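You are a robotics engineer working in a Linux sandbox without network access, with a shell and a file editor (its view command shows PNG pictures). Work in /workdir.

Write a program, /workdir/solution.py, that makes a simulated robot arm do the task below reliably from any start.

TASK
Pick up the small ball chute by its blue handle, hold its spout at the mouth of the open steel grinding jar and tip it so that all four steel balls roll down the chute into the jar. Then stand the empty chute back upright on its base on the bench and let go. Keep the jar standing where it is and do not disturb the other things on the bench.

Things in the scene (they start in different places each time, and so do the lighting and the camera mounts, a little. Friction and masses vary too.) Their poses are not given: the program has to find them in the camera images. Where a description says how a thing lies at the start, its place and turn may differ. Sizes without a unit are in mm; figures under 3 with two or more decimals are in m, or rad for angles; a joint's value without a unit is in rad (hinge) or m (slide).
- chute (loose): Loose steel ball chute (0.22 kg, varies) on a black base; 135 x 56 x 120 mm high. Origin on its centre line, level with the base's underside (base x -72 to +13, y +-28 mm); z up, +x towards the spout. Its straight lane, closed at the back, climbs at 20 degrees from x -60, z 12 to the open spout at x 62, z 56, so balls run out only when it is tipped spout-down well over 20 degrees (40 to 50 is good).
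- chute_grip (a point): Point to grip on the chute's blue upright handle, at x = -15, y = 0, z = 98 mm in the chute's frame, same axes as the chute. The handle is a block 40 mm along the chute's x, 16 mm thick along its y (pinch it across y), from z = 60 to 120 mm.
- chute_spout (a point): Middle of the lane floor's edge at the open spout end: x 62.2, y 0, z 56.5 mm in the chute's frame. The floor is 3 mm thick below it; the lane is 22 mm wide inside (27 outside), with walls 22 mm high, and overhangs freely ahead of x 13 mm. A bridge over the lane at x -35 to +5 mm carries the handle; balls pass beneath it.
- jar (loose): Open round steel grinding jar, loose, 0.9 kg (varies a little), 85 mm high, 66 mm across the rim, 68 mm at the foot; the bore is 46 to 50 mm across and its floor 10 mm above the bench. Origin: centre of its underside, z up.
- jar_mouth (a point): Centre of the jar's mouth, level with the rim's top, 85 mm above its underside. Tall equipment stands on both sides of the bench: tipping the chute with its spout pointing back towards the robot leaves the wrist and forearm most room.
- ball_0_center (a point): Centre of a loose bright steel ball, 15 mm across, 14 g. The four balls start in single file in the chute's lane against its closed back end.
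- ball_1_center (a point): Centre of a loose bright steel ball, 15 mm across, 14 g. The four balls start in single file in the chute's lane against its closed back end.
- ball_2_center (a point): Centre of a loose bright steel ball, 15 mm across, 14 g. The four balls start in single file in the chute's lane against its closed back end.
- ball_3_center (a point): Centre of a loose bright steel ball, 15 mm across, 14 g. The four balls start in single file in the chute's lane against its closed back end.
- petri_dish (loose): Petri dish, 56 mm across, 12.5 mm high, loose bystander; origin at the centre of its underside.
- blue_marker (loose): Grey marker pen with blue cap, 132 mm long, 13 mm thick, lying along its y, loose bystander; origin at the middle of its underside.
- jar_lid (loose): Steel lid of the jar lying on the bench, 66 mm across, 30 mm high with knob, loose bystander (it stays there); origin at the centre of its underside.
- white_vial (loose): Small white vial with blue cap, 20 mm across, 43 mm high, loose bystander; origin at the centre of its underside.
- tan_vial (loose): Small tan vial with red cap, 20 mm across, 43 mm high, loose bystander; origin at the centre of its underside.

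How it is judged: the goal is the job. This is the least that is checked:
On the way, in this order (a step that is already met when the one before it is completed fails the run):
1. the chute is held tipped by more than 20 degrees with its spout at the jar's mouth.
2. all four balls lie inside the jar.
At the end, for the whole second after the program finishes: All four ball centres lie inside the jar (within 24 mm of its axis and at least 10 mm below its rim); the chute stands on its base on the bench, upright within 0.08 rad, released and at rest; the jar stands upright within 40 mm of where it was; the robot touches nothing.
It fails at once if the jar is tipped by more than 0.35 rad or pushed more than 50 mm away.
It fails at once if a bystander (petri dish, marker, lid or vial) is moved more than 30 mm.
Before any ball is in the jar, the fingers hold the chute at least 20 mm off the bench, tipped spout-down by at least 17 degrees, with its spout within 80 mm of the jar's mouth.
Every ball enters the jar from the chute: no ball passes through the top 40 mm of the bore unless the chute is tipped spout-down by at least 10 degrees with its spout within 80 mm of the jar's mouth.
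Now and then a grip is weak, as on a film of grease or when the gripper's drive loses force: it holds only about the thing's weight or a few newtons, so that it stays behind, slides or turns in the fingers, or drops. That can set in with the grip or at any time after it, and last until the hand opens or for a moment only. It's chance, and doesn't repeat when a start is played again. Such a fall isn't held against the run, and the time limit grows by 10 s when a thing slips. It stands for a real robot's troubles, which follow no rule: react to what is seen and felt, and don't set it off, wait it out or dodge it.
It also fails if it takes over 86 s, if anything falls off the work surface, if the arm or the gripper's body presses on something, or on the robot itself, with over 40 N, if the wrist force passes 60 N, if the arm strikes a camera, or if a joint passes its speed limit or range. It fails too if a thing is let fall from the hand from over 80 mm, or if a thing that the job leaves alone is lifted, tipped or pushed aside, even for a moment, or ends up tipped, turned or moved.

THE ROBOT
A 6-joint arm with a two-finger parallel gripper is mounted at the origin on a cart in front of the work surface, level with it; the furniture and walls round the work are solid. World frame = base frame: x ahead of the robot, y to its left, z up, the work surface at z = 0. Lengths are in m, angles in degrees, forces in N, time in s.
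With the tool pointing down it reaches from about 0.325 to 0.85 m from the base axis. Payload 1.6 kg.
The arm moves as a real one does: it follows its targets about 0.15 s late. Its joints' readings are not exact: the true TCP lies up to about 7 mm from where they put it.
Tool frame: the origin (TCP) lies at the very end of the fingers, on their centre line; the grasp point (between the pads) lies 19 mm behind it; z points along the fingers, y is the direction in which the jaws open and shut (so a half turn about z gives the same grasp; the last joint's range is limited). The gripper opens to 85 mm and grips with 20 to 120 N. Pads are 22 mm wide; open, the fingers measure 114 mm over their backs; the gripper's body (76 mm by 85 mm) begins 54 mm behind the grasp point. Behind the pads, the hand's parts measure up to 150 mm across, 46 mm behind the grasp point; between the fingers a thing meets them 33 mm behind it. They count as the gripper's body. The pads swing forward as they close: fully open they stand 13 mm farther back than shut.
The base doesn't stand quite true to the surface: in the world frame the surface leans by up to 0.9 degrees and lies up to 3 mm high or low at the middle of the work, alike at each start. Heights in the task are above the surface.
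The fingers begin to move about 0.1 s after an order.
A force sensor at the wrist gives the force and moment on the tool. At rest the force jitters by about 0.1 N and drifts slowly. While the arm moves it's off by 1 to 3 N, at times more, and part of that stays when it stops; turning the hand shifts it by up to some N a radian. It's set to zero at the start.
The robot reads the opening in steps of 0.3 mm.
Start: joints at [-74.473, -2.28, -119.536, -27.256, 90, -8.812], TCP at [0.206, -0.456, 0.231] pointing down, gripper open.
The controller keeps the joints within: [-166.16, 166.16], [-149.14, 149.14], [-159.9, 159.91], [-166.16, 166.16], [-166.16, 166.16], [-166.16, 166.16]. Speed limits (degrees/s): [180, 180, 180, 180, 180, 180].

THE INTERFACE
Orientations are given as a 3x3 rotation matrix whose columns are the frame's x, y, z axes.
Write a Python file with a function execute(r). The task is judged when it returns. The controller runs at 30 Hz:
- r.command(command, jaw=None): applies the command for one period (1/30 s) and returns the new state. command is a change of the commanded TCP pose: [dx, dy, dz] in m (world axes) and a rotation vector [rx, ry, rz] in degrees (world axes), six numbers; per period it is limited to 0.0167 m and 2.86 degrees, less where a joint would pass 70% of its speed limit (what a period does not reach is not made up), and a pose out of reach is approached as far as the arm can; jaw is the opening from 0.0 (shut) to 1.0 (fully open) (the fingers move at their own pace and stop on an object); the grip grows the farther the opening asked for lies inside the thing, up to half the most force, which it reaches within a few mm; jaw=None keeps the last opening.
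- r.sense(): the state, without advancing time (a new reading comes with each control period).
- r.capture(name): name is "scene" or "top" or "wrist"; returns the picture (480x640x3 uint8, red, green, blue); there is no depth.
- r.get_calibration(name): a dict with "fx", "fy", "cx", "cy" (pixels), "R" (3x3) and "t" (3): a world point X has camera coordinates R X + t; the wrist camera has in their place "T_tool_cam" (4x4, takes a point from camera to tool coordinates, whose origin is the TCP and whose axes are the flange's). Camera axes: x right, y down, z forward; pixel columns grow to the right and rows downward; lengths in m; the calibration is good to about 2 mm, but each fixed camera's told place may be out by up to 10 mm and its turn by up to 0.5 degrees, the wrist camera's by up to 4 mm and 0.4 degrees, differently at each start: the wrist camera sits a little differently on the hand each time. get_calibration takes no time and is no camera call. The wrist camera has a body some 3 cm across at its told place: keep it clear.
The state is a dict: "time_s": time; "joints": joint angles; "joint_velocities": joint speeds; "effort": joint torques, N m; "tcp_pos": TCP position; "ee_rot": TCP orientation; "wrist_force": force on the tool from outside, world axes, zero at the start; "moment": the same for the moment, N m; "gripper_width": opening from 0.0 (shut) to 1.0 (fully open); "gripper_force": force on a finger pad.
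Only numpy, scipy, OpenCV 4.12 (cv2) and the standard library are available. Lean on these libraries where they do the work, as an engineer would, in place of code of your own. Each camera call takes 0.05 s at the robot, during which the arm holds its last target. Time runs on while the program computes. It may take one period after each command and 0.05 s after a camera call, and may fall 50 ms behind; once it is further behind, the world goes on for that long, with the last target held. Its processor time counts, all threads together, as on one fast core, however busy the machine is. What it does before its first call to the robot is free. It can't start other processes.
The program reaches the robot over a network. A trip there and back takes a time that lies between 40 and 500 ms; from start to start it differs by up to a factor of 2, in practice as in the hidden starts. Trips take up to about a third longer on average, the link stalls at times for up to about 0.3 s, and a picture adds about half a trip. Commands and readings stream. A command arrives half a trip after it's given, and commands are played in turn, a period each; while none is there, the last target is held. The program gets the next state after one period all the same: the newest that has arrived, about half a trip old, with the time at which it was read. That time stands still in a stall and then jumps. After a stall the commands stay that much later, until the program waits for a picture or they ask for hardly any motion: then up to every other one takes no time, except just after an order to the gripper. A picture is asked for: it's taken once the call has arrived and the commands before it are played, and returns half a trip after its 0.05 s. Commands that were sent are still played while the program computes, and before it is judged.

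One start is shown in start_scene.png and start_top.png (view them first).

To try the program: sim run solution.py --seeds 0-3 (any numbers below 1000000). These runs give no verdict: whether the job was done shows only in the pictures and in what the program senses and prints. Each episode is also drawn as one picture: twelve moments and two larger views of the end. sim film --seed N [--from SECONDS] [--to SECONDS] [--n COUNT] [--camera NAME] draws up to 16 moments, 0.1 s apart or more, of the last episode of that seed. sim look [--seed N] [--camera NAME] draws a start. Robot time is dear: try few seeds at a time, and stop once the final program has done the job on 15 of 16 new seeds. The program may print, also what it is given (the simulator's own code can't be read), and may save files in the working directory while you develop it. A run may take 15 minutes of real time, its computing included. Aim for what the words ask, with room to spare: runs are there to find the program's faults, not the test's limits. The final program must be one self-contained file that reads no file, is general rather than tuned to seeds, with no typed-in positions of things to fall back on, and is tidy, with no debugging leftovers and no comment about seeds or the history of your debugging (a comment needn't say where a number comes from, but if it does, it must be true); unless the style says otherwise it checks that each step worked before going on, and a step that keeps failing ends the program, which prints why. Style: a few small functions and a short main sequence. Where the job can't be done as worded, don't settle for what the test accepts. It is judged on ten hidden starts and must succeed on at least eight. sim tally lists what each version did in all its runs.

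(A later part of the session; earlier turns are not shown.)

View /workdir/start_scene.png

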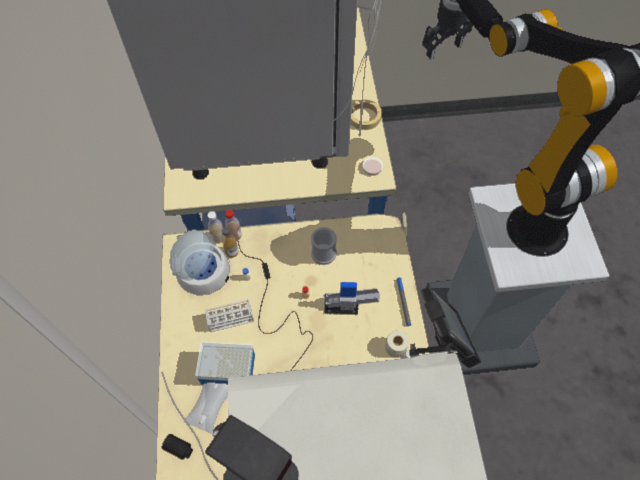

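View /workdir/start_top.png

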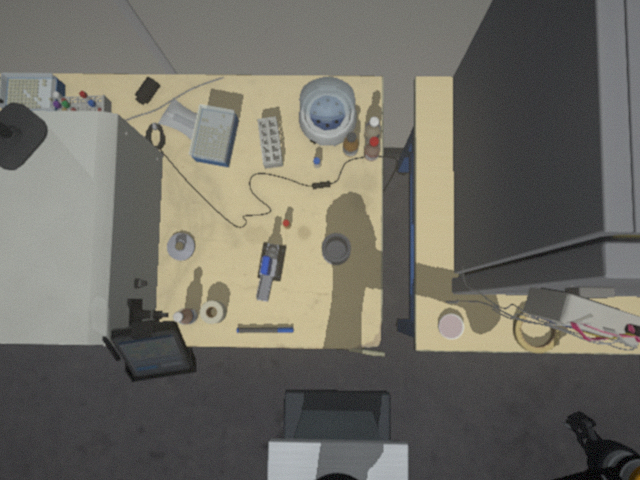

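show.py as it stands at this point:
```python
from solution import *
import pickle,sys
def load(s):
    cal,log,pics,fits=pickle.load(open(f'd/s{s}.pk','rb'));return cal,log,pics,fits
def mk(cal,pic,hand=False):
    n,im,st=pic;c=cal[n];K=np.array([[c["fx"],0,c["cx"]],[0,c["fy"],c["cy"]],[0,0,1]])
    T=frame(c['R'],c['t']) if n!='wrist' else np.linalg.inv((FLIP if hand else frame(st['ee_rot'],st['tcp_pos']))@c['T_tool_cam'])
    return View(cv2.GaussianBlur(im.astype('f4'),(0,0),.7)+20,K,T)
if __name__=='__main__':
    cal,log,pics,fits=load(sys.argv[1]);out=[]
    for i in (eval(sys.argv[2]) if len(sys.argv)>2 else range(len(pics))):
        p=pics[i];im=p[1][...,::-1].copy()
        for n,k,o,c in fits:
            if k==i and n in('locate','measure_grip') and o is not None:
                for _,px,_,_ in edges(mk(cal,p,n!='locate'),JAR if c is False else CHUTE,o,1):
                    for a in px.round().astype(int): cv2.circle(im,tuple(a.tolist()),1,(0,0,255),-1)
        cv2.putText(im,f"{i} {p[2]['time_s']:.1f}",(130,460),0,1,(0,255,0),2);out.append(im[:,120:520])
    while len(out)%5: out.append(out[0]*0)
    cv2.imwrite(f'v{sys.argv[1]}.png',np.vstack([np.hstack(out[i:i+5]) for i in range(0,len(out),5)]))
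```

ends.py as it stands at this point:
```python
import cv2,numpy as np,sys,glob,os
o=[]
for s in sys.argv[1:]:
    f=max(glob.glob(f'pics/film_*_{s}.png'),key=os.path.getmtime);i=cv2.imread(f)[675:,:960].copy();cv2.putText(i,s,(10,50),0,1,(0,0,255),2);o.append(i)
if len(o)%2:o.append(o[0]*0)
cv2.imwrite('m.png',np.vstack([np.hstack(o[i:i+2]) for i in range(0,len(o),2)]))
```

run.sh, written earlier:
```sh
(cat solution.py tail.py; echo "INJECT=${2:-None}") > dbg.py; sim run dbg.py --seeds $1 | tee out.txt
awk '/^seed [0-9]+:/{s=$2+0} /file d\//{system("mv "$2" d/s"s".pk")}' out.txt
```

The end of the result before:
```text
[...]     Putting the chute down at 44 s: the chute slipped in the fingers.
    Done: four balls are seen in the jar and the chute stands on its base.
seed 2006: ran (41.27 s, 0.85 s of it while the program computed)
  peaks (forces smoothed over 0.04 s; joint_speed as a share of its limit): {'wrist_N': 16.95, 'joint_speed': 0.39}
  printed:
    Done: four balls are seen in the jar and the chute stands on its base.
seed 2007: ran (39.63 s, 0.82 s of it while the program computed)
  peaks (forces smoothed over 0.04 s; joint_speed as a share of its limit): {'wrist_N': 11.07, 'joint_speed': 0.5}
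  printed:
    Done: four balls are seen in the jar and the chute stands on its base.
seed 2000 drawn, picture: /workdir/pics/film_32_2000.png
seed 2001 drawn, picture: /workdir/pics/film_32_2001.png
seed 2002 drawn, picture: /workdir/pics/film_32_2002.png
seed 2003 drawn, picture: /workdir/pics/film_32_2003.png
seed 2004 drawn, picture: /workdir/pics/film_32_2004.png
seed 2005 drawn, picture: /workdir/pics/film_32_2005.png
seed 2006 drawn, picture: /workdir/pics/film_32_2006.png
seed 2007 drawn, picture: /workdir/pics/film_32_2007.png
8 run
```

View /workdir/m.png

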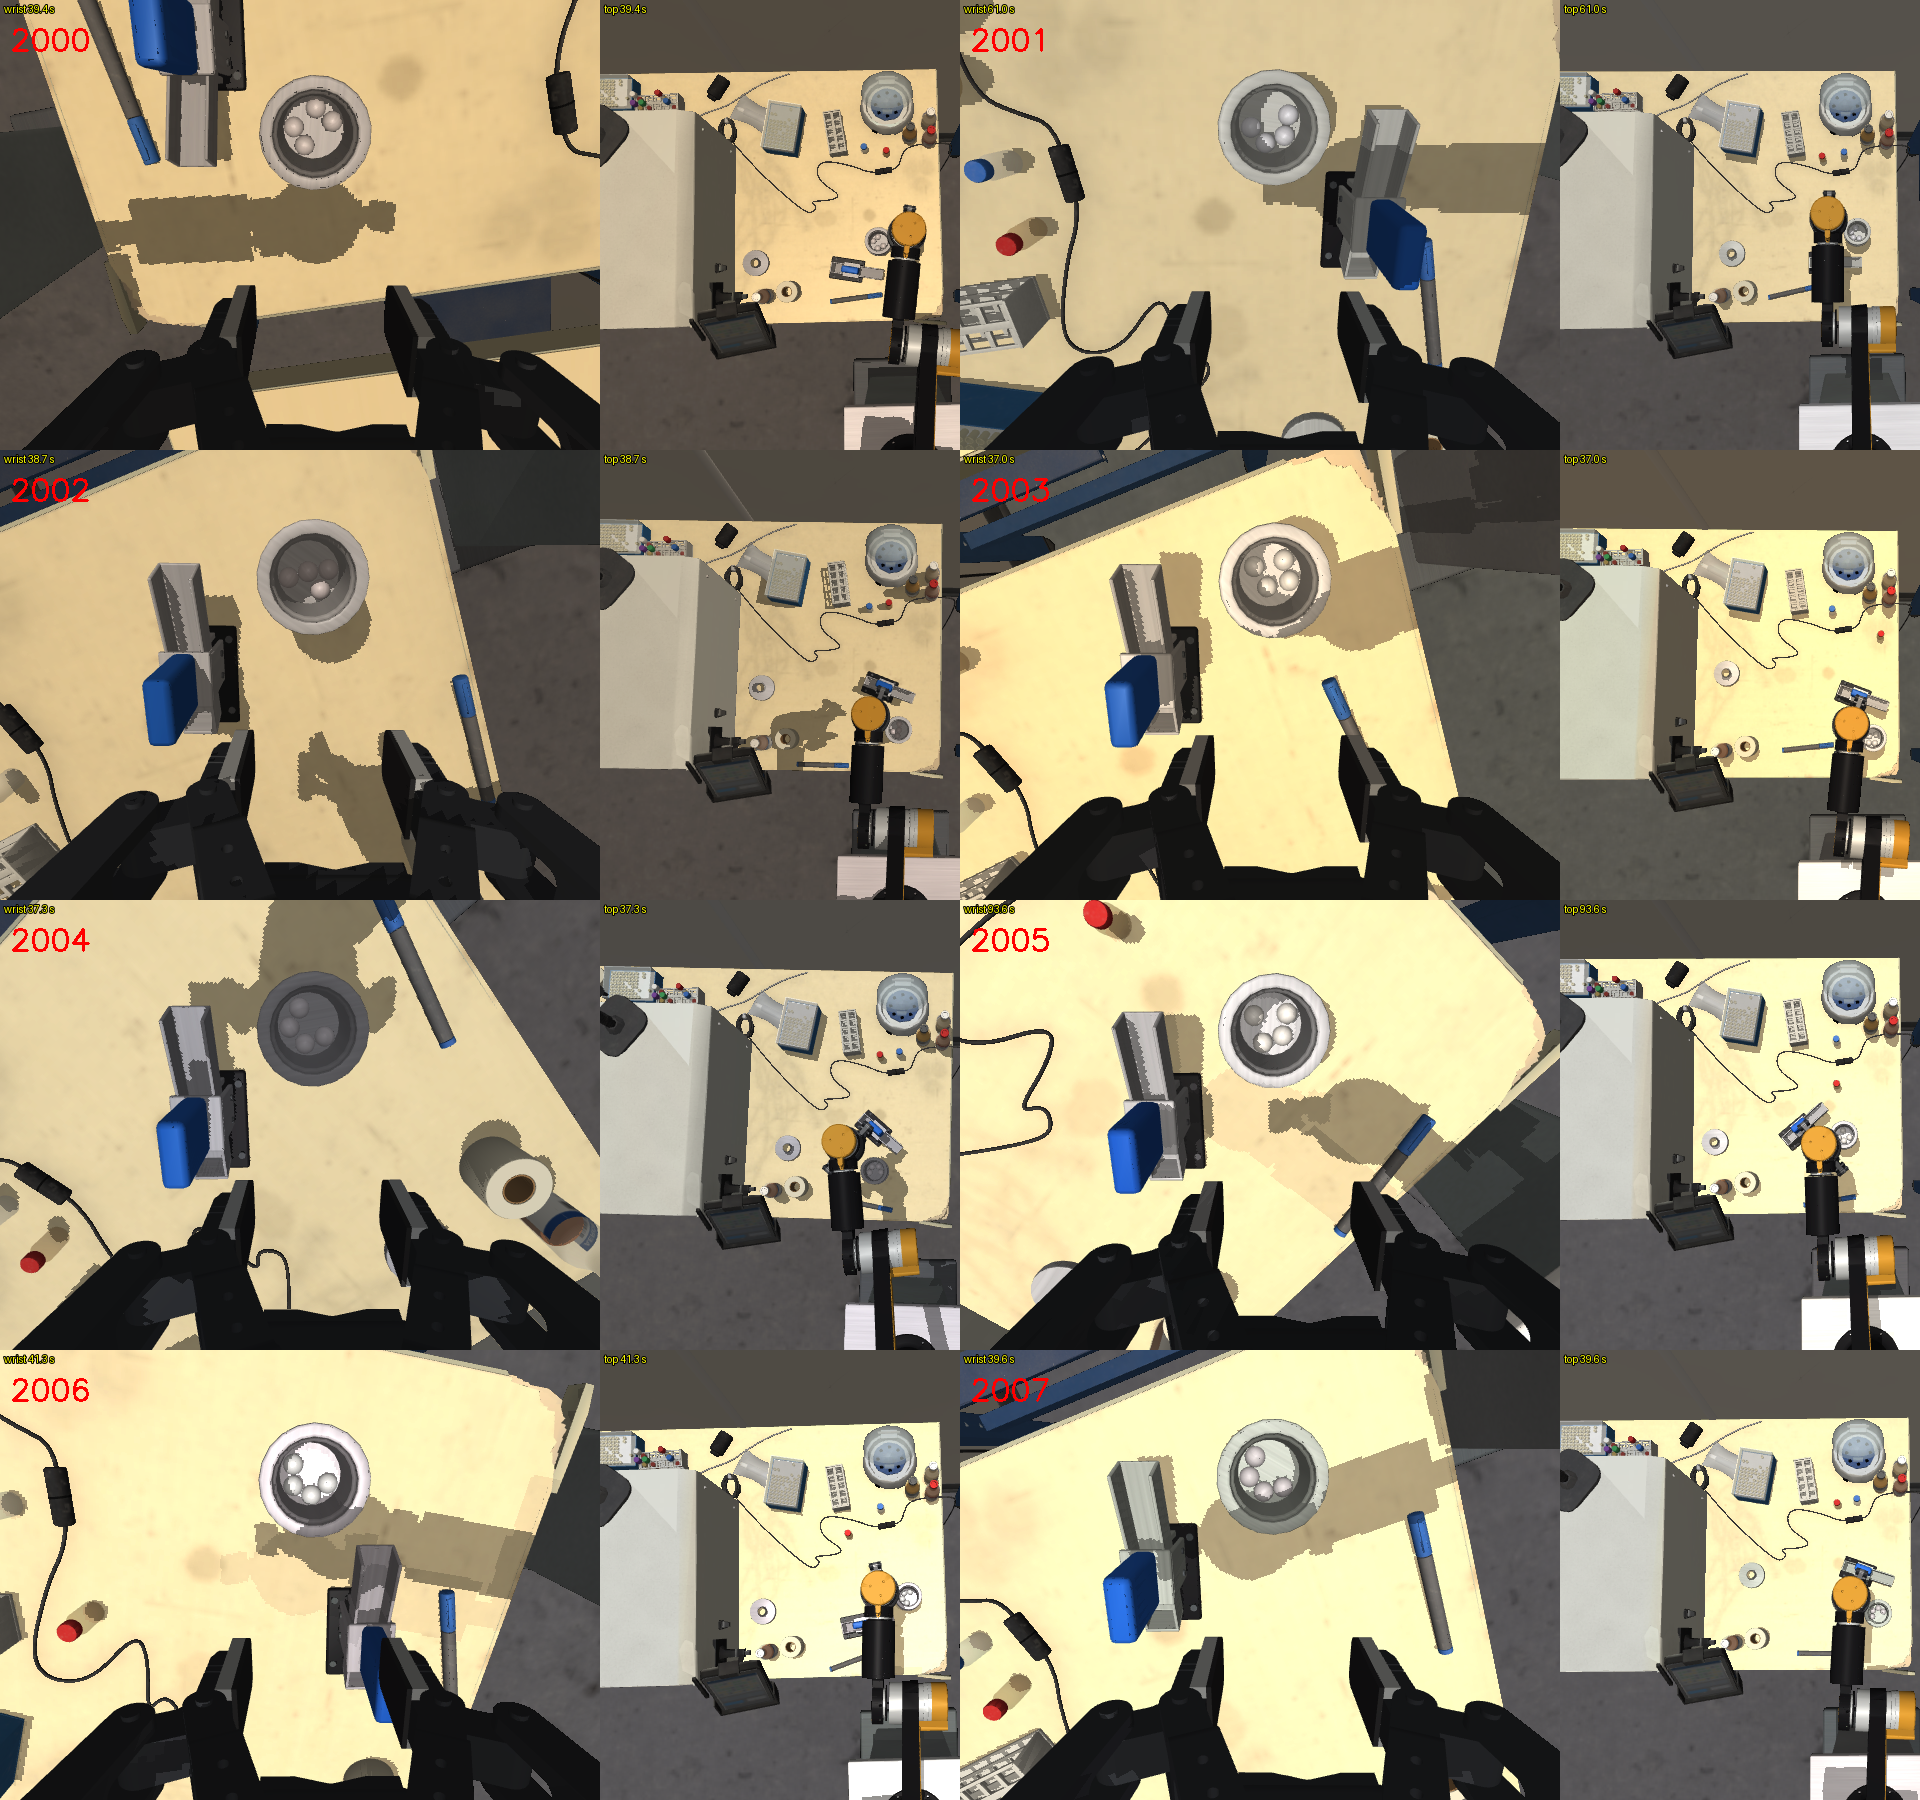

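```bash
cd /workdir; sim film --seed 2005 --from 12 --to 57 --n 16 --camera wrist; sim tally | tail -5
```

View /workdir/pics/film_32_2005.png

```text
picture: /workdir/pics/part_1_2005.png
version 9, dbg.py: 1 runs, on seeds 26; peak wrist force 14 N, highest fall 56 mm, largest shift of a thing to be left alone 0 mm
version 10, dbg.py: 1 runs, on seeds 31; peak wrist force 6 N, highest fall 55 mm, largest shift of a thing to be left alone 2 mm
version 11, solution.py: 6 runs, on seeds 1000-1005; peak wrist force 21 N, highest fall 59 mm, largest shift of a thing to be left alone 0 mm
version 12, dbg.py: 2 runs, on seeds 1003-1004; peak wrist force 27 N, highest fall 53 mm, largest shift of a thing to be left alone 0 mm
version 13, solution.py as it stands: 8 runs, on seeds 2000-2007; peak wrist force 20 N, highest fall 55 mm, largest shift of a thing to be left alone 0 mm
```

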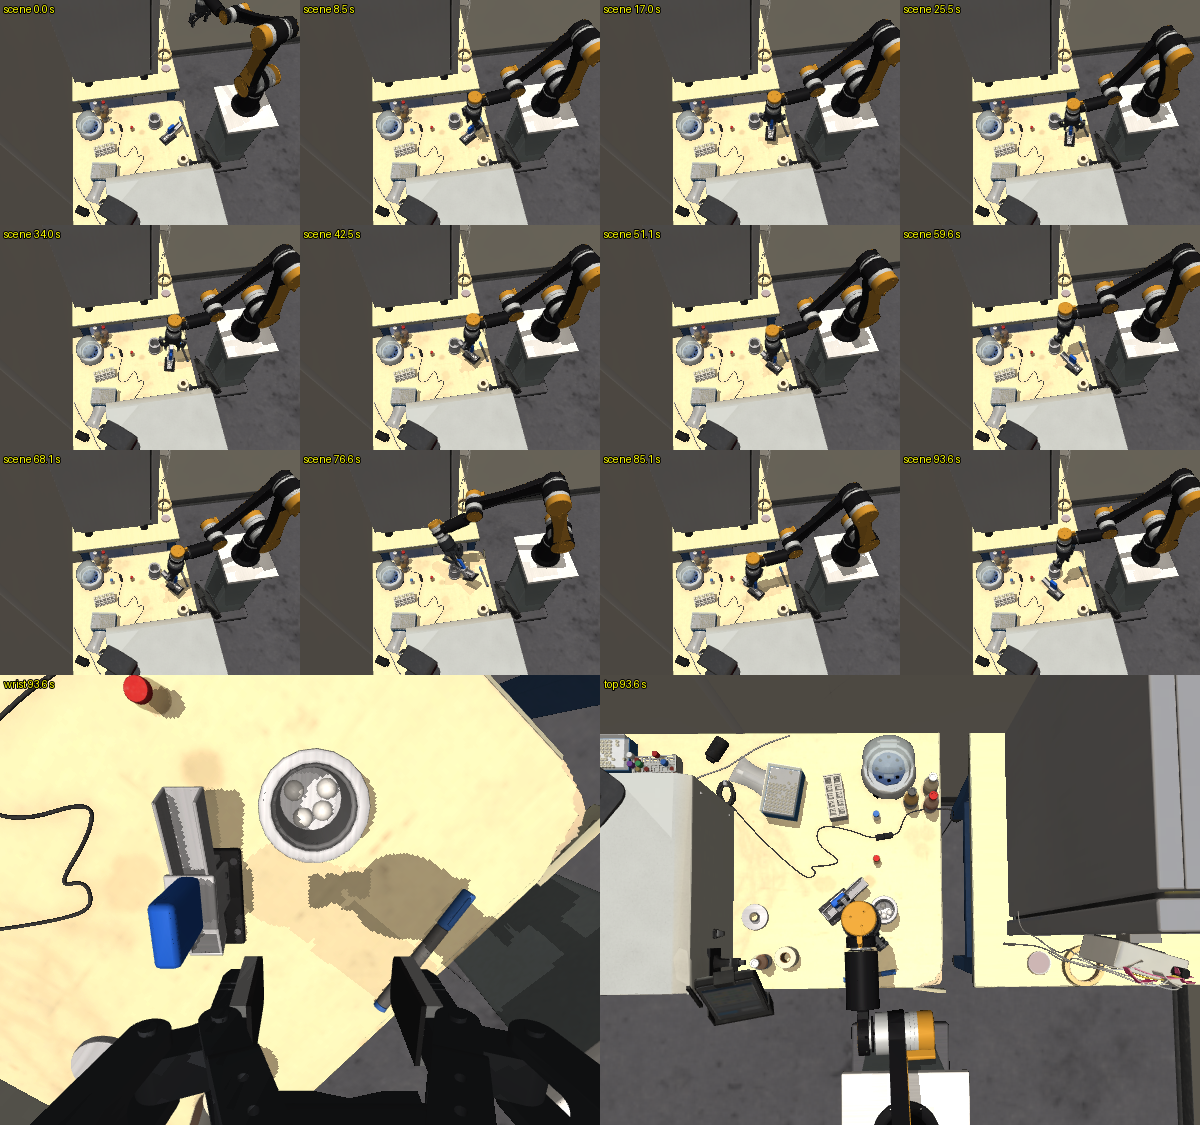

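View /workdir/pics/part_1_2005.png

```bash
cd /workdir; bash run.sh 2005
```

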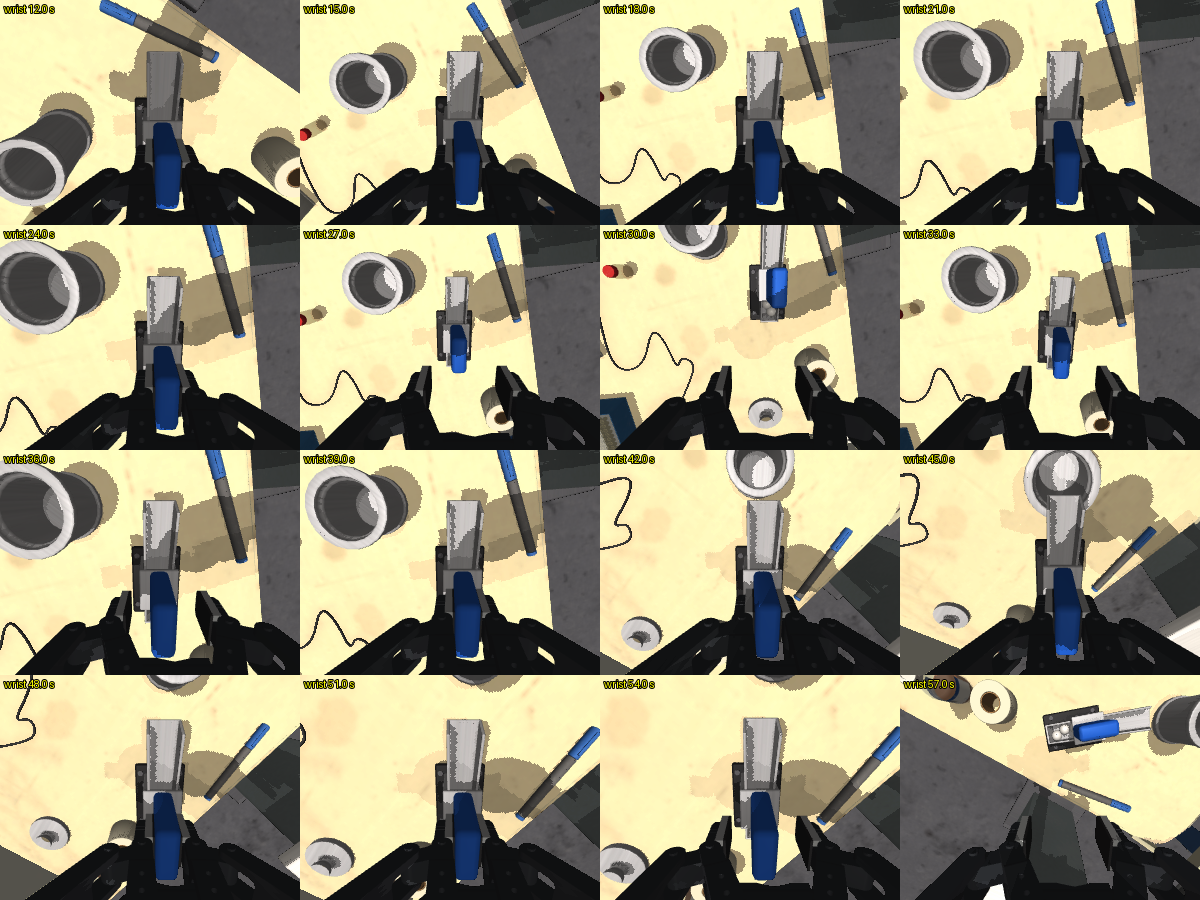

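```text
seed 2005: ran (40.47 s, 0.88 s of it while the program computed)
  peaks (forces smoothed over 0.04 s; joint_speed as a share of its limit): {'wrist_N': 14.71, 'joint_speed': 0.45}
  printed:
    3.1 0 plan [  0.4682   0.1324  -0.     213.5795   0.    ] [0.5493 0.0554] [0. 0.] 310 [1.0]
    5.1 1 locate J [0.5549 0.0445 0.0045 0.     0.    ] [1.0]
    8.1 2 locate C [  0.4663   0.1264   0.0012 211.8166   0.    ] [1.0, 1.0]
    11.4 3 measure_grip [ 0.0127 -0.0024 -0.077   0.      1.7231] [0.91] 0.18 60 [1.2 0.6 5.5]
    12.5 4 measure_grip [ 0.0126 -0.0024 -0.0771  0.      1.7264] [0.92] 0.18 59 [-0.  -0.2 -2.9]
    14.0 5 measure_grip [ 0.0128 -0.0025 -0.0772  0.      1.5696] [0.93] 0.18 59 [ 0.1 -0.2 -3.3]
    15.4 6 measure_grip [ 0.0126 -0.0025 -0.0772  0.      1.6697] [0.92] 0.18 59 [ 0.  0. -3.]
    16.9 7 measure_grip [ 0.0123 -0.0024 -0.0773  0.      1.7957] [0.93] 0.18 59 [-0.1  0.2 -2.8]
    19.0 8 measure_grip [ 0.0123 -0.0026 -0.0776  0.      1.5855] [0.94] 0.18 59 [ 0.  -0.1 -3.1]
    19.9 9 measure_grip [ 0.0123 -0.0026 -0.0778  0.      1.5126] [0.93] 0.18 59 [ 0.2  0.1 -3.2]
    20.7 10 measure_grip [ 0.0124 -0.0026 -0.0779  0.      1.3288] [0.93] 0.18 59 [ 0.2 -0.  -3. ]
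    21.6 11 measure_grip [ 0.0131 -0.0028 -0.0784  0.      0.7038] [0.92] 0.18 65 [-0.3  0.2 -2.8]
    22.6 12 measure_grip [ 0.013  -0.0028 -0.0786  0.      0.6587] [0.92] 0.18 65 [ 0.   0.1 -2.4]
    24.4 13 measure_grip [ 0.0129 -0.0028 -0.0785  0.      0.7376] [0.92] 0.18 65 [ 0.   0.  -2.8]
    25.1 14 measure_grip [ 0.0128 -0.0027 -0.0784  0.      0.9333] [0.92] 0.18 65 [ 0.  -0.  -2.5]
    28.7 15 measure_grip [ 0.0137 -0.0027 -0.0777  0.      0.7859] [0.94] 0.18 65 [-0.3  0.1 -2.4]
    29.8 16 measure_grip [ 0.0136 -0.0027 -0.0776  0.      0.8836] [0.94] 0.18 65 [-0.1 -0.2 -2.3]
    30.7 17 measure_grip [ 0.0136 -0.0027 -0.0776  0.      0.8768] [0.94] 0.18 65 [-0.1 -0.1 -2.1]
    33.5 17 set_down [  0.5844   0.1379   0.0045 -49.9413   0.    ]
    37.3 18 locate C [  0.5878   0.1383   0.0036 -50.0723  -0.7452] [1.0, 1.0]
    37.3 18 count_balls 0
    39.0 19 locate J [0.555  0.0437 0.0043 0.     0.    ] [1.0]
    39.0 19 count_balls 4
    Done: four balls are seen in the jar and the chute stands on its base.
    file d/r_713332.pk
seed 2005 drawn, picture: /workdir/pics/film_33_2005.png
1 run
```

```bash
cd /workdir; python3 - <<'E'
from show import *
np.set_printoptions(precision=1,suppress=True,linewidth=170)
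g=np.random.default_rng(0);W=[]
for s,k0 in {10:0,12:16,16:14,20:0,21:0,22:0,25:0,26:18,28:0,34:0,1003:0,1004:0,2005:0}.items():
    cal,log,pics,fits=load(s);L=[(k,o) for n,k,o,c in fits if n=='measure_grip' and k>=k0]
    ref=fit(mk(cal,pics[L[0][0]],1),CHUTE,L[0][1],[0,1,2,4],(10,5,3,3));r=[]
    for k,_ in L:
        v=mk(cal,pics[k],1)
        r.append([max(slip(ref,fit(v,CHUTE,ref+g.normal(size=5)*[3e-4,2e-4,3e-4,0,.1],[0,1,2,4],re))*1e3 for i in range(4)) for re in ((10,5,3,3),(5,3,3))]+[abs(pics[k][2]['joint_velocities']).max()])
        W.append((r[-1][2],pics[k][1]))
    r=np.array(r);print(s,r.max(0),r[r[:,0].argmax()])
W.sort(key=lambda w:-w[0]);cv2.imwrite('m.png',np.hstack([w[1][:,170:470,::-1] for w in W[:5]]))
E
```

View /workdir/m.png

```text
10 [ 0.8  0.8 10.8] [0.8 0.8 0. ]
12 [1.1 1.  4.4] [1.1 0.9 0.1]
16 [ 1.9  1.2 14.3] [1.9 0.1 2.1]
20 [1.  1.  9.1] [1.  1.  5.6]
21 [1.  1.  9.4] [1.  1.  0.1]
22 [2.  2.  8.2] [2. 2. 0.]
25 [ 0.6  0.6 14.8] [0.6 0.6 0.4]
26 [1.1 1.1 7.1] [1.1 1.1 0. ]
28 [0.7 0.7 5.4] [0.7 0.7 1. ]
34 [0.8 0.8 5.4] [0.8 0.7 2.4]
1003 [ 1.4  1.4 12.5] [1.4 1.4 6.9]
1004 [ 2.4  2.4 16.3] [2.4 2.4 3. ]
2005 [1.7 1.7 6.9] [1.7 1.7 3.5]
```

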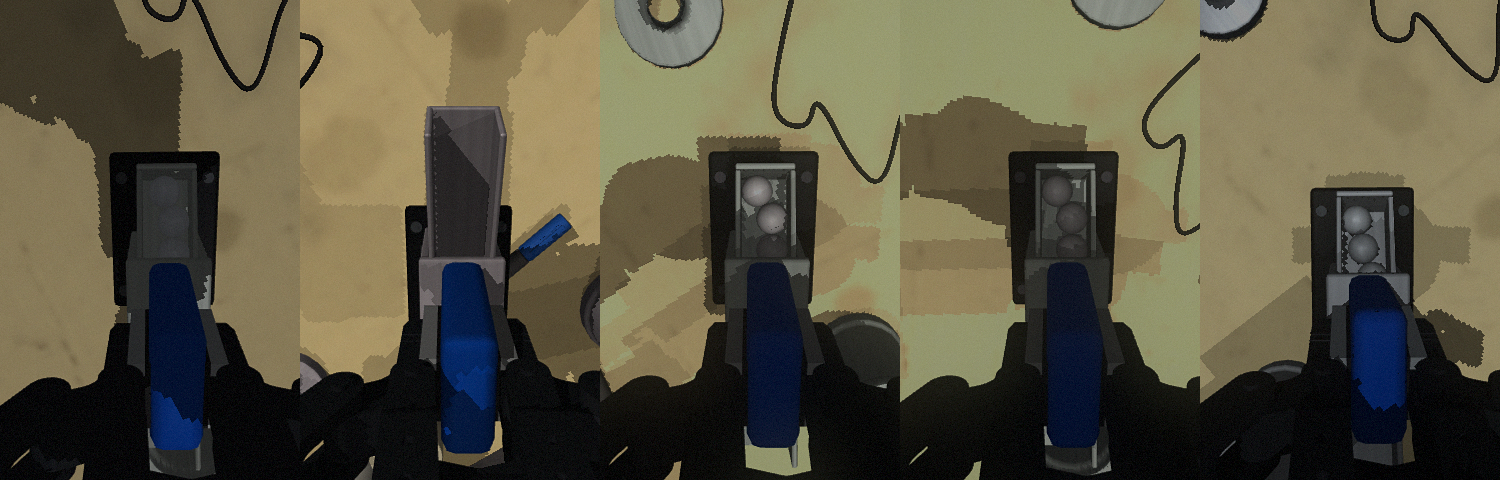

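```bash
cd /workdir; sim run solution.py --seeds 2008-2015; python3 ends.py $(seq 2008 2015); sim tally | grep "as it stands"
```

View /workdir/m.png

```text
seed 2008: ran (37.67 s, 0.82 s of it while the program computed)
  peaks (forces smoothed over 0.04 s; joint_speed as a share of its limit): {'wrist_N': 11.79, 'joint_speed': 0.47}
  printed:
    Done: four balls are seen in the jar and the chute stands on its base.
seed 2009: ran (41.5 s, 0.86 s of it while the program computed)
  peaks (forces smoothed over 0.04 s; joint_speed as a share of its limit): {'wrist_N': 12.42, 'joint_speed': 0.5}
  printed:
    Done: four balls are seen in the jar and the chute stands on its base.
seed 2010: ran (42.83 s, 0.82 s of it while the program computed)
  peaks (forces smoothed over 0.04 s; joint_speed as a share of its limit): {'wrist_N': 15.52, 'joint_speed': 0.49}
  printed:
    Done: four balls are seen in the jar and the chute stands on its base.
seed 2011: ran (38.91 s, 0.84 s of it while the program computed)
  peaks (forces smoothed over 0.04 s; joint_speed as a share of its limit): {'wrist_N': 12.38, 'joint_speed': 0.51}
  printed:
    Done: four balls are seen in the jar and the chute stands on its base.
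seed 2012: ran (43.91 s, 0.8 s of it while the program computed)
  peaks (forces smoothed over 0.04 s; joint_speed as a share of its limit): {'wrist_N': 14.96, 'joint_speed': 0.49}
  printed:
    Done: four balls are seen in the jar and the chute stands on its base.
seed 2013: ran (35.93 s, 0.84 s of it while the program computed)
  peaks (forces smoothed over 0.04 s; joint_speed as a share of its limit): {'wrist_N': 9.38, 'joint_speed': 0.5}
  printed:
    Done: four balls are seen in the jar and the chute stands on its base.
seed 2014: ran (37.51 s, 0.81 s of it while the program computed)
  peaks (forces smoothed over 0.04 s; joint_speed as a share of its limit): {'wrist_N': 12.8, 'joint_speed': 0.48}
  printed:
    Done: four balls are seen in the jar and the chute stands on its base.
seed 2015: ran (39.48 s, 0.85 s of it while the program computed)
  peaks (forces smoothed over 0.04 s; joint_speed as a share of its limit): {'wrist_N': 11.11, 'joint_speed': 0.53}
  printed:
    Done: four balls are seen in the jar and the chute stands on its base.
seed 2008 drawn, picture: /workdir/pics/film_41_2008.png
seed 2009 drawn, picture: /workdir/pics/film_41_2009.png
seed 2010 drawn, picture: /workdir/pics/film_41_2010.png
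seed 2011 drawn, picture: /workdir/pics/film_41_2011.png
seed 2012 drawn, picture: /workdir/pics/film_41_2012.png
seed 2013 drawn, picture: /workdir/pics/film_41_2013.png
seed 2014 drawn, picture: /workdir/pics/film_41_2014.png
seed 2015 drawn, picture: /workdir/pics/film_41_2015.png
8 run
version 13, solution.py as it stands: 16 runs, on seeds 2000-2015; peak wrist force 20 N, highest fall 62 mm, largest shift of a thing to be left alone 0 mm
```

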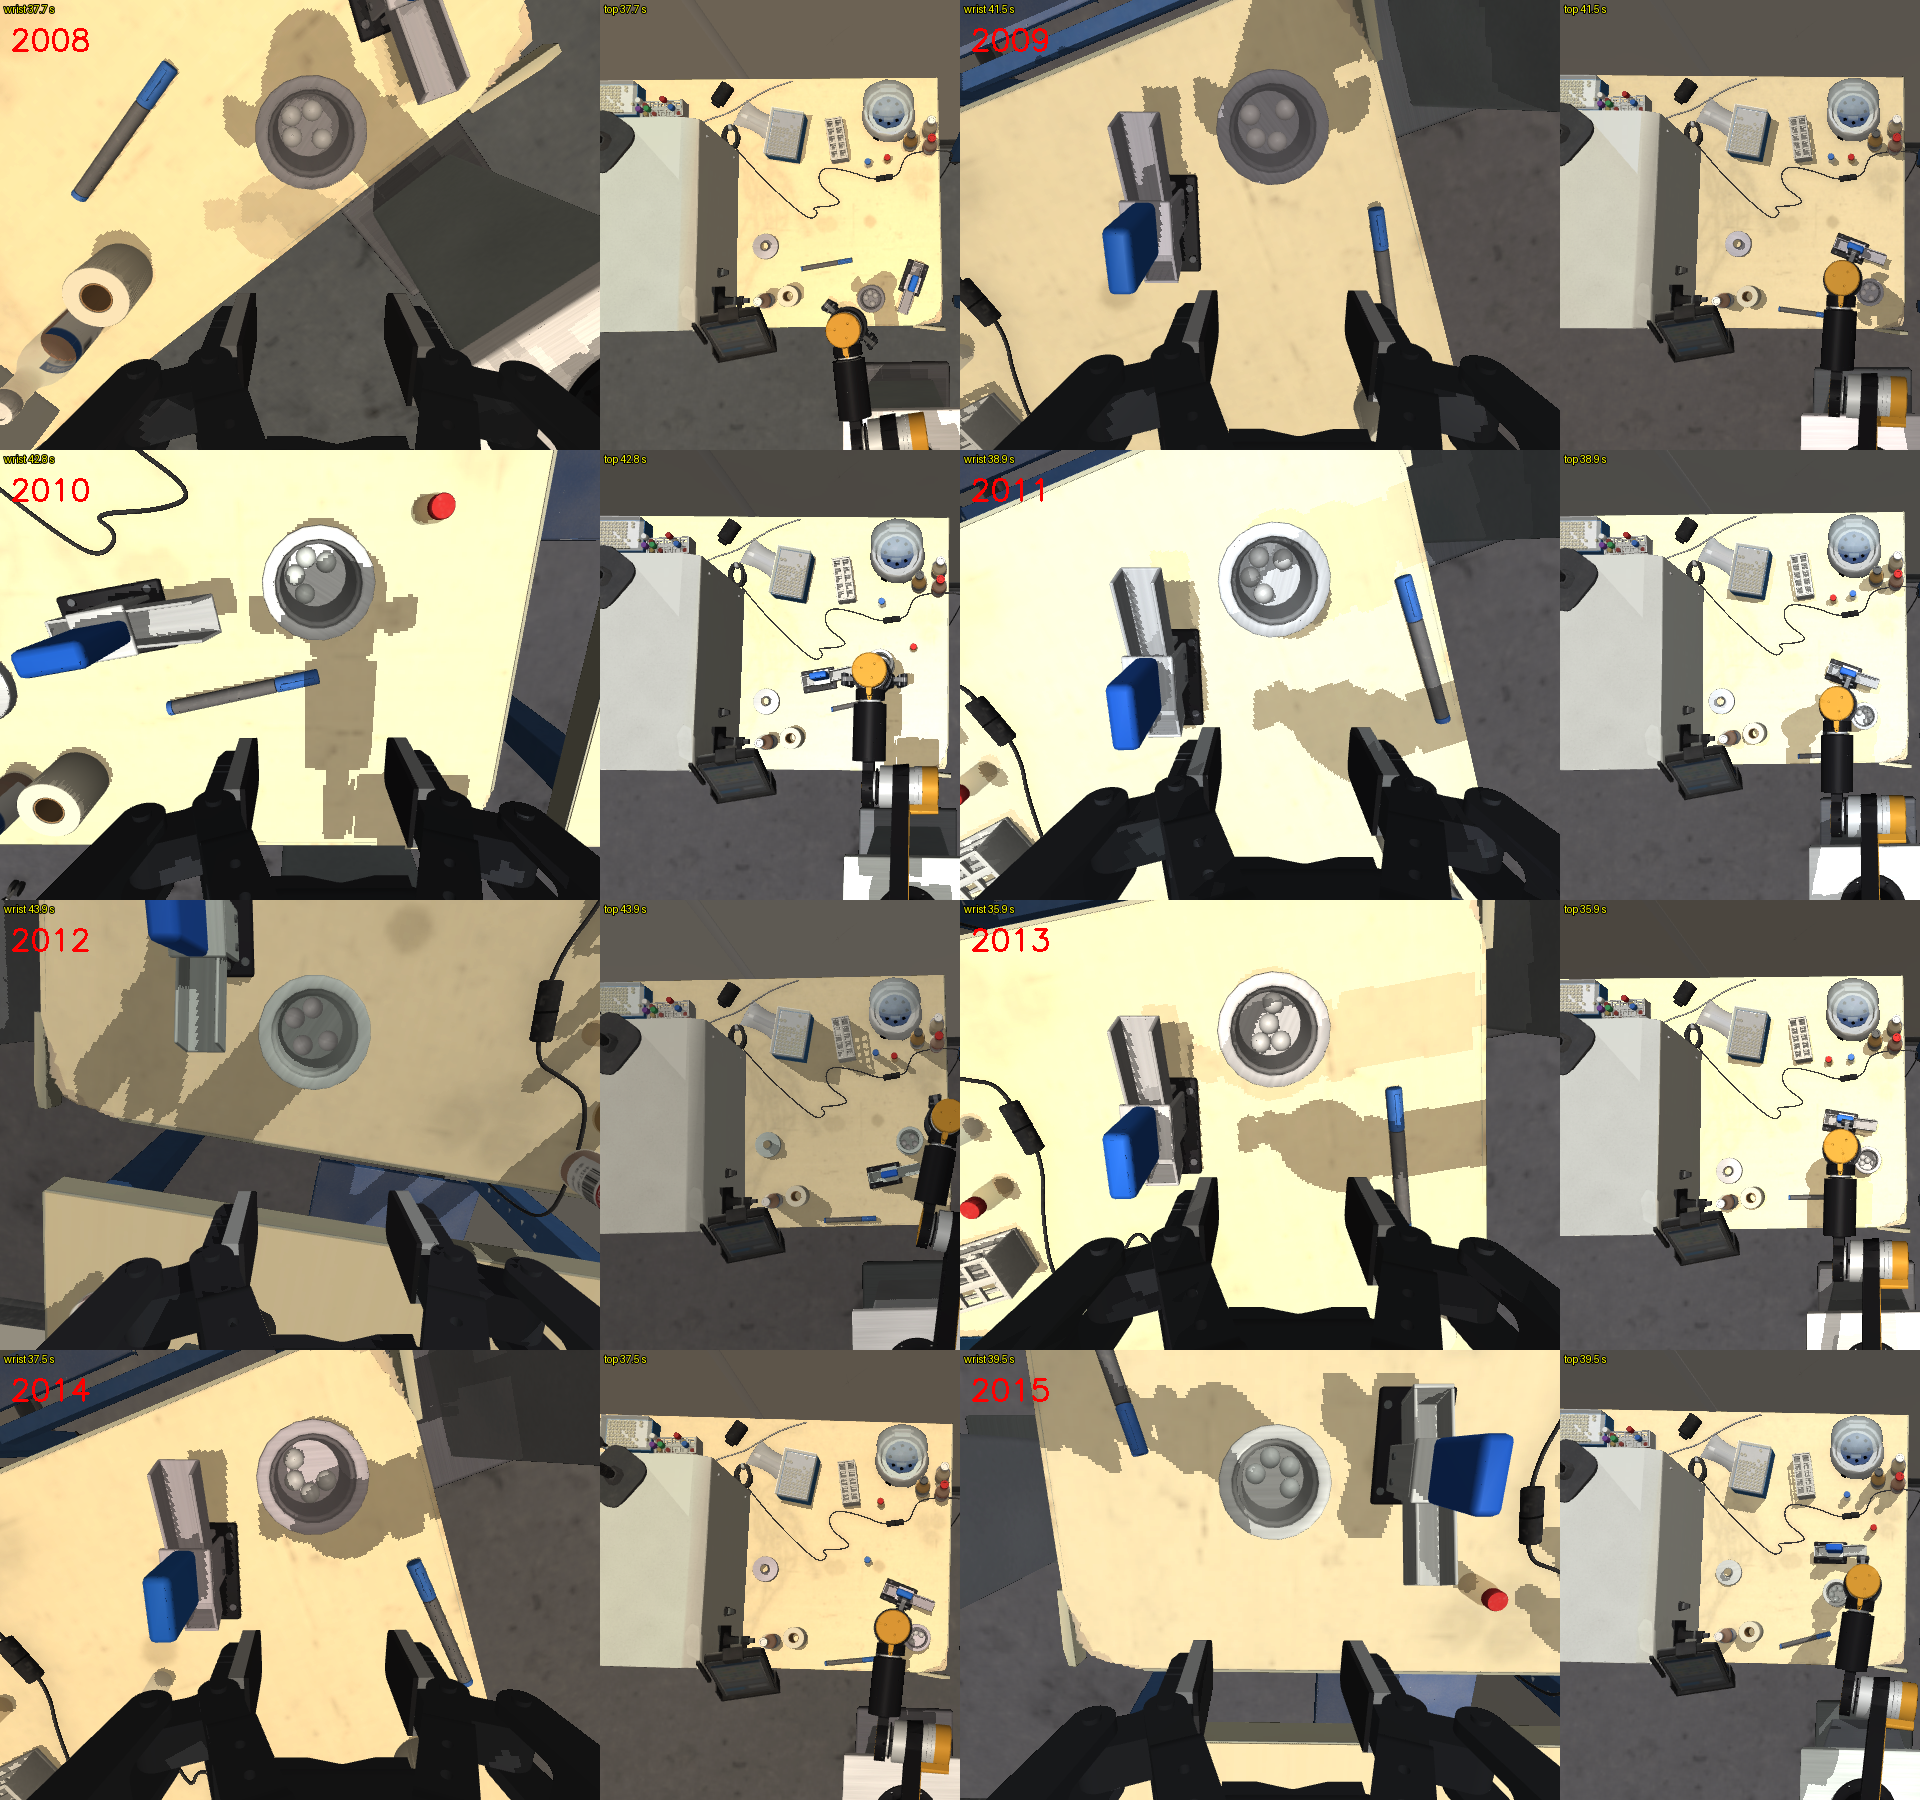

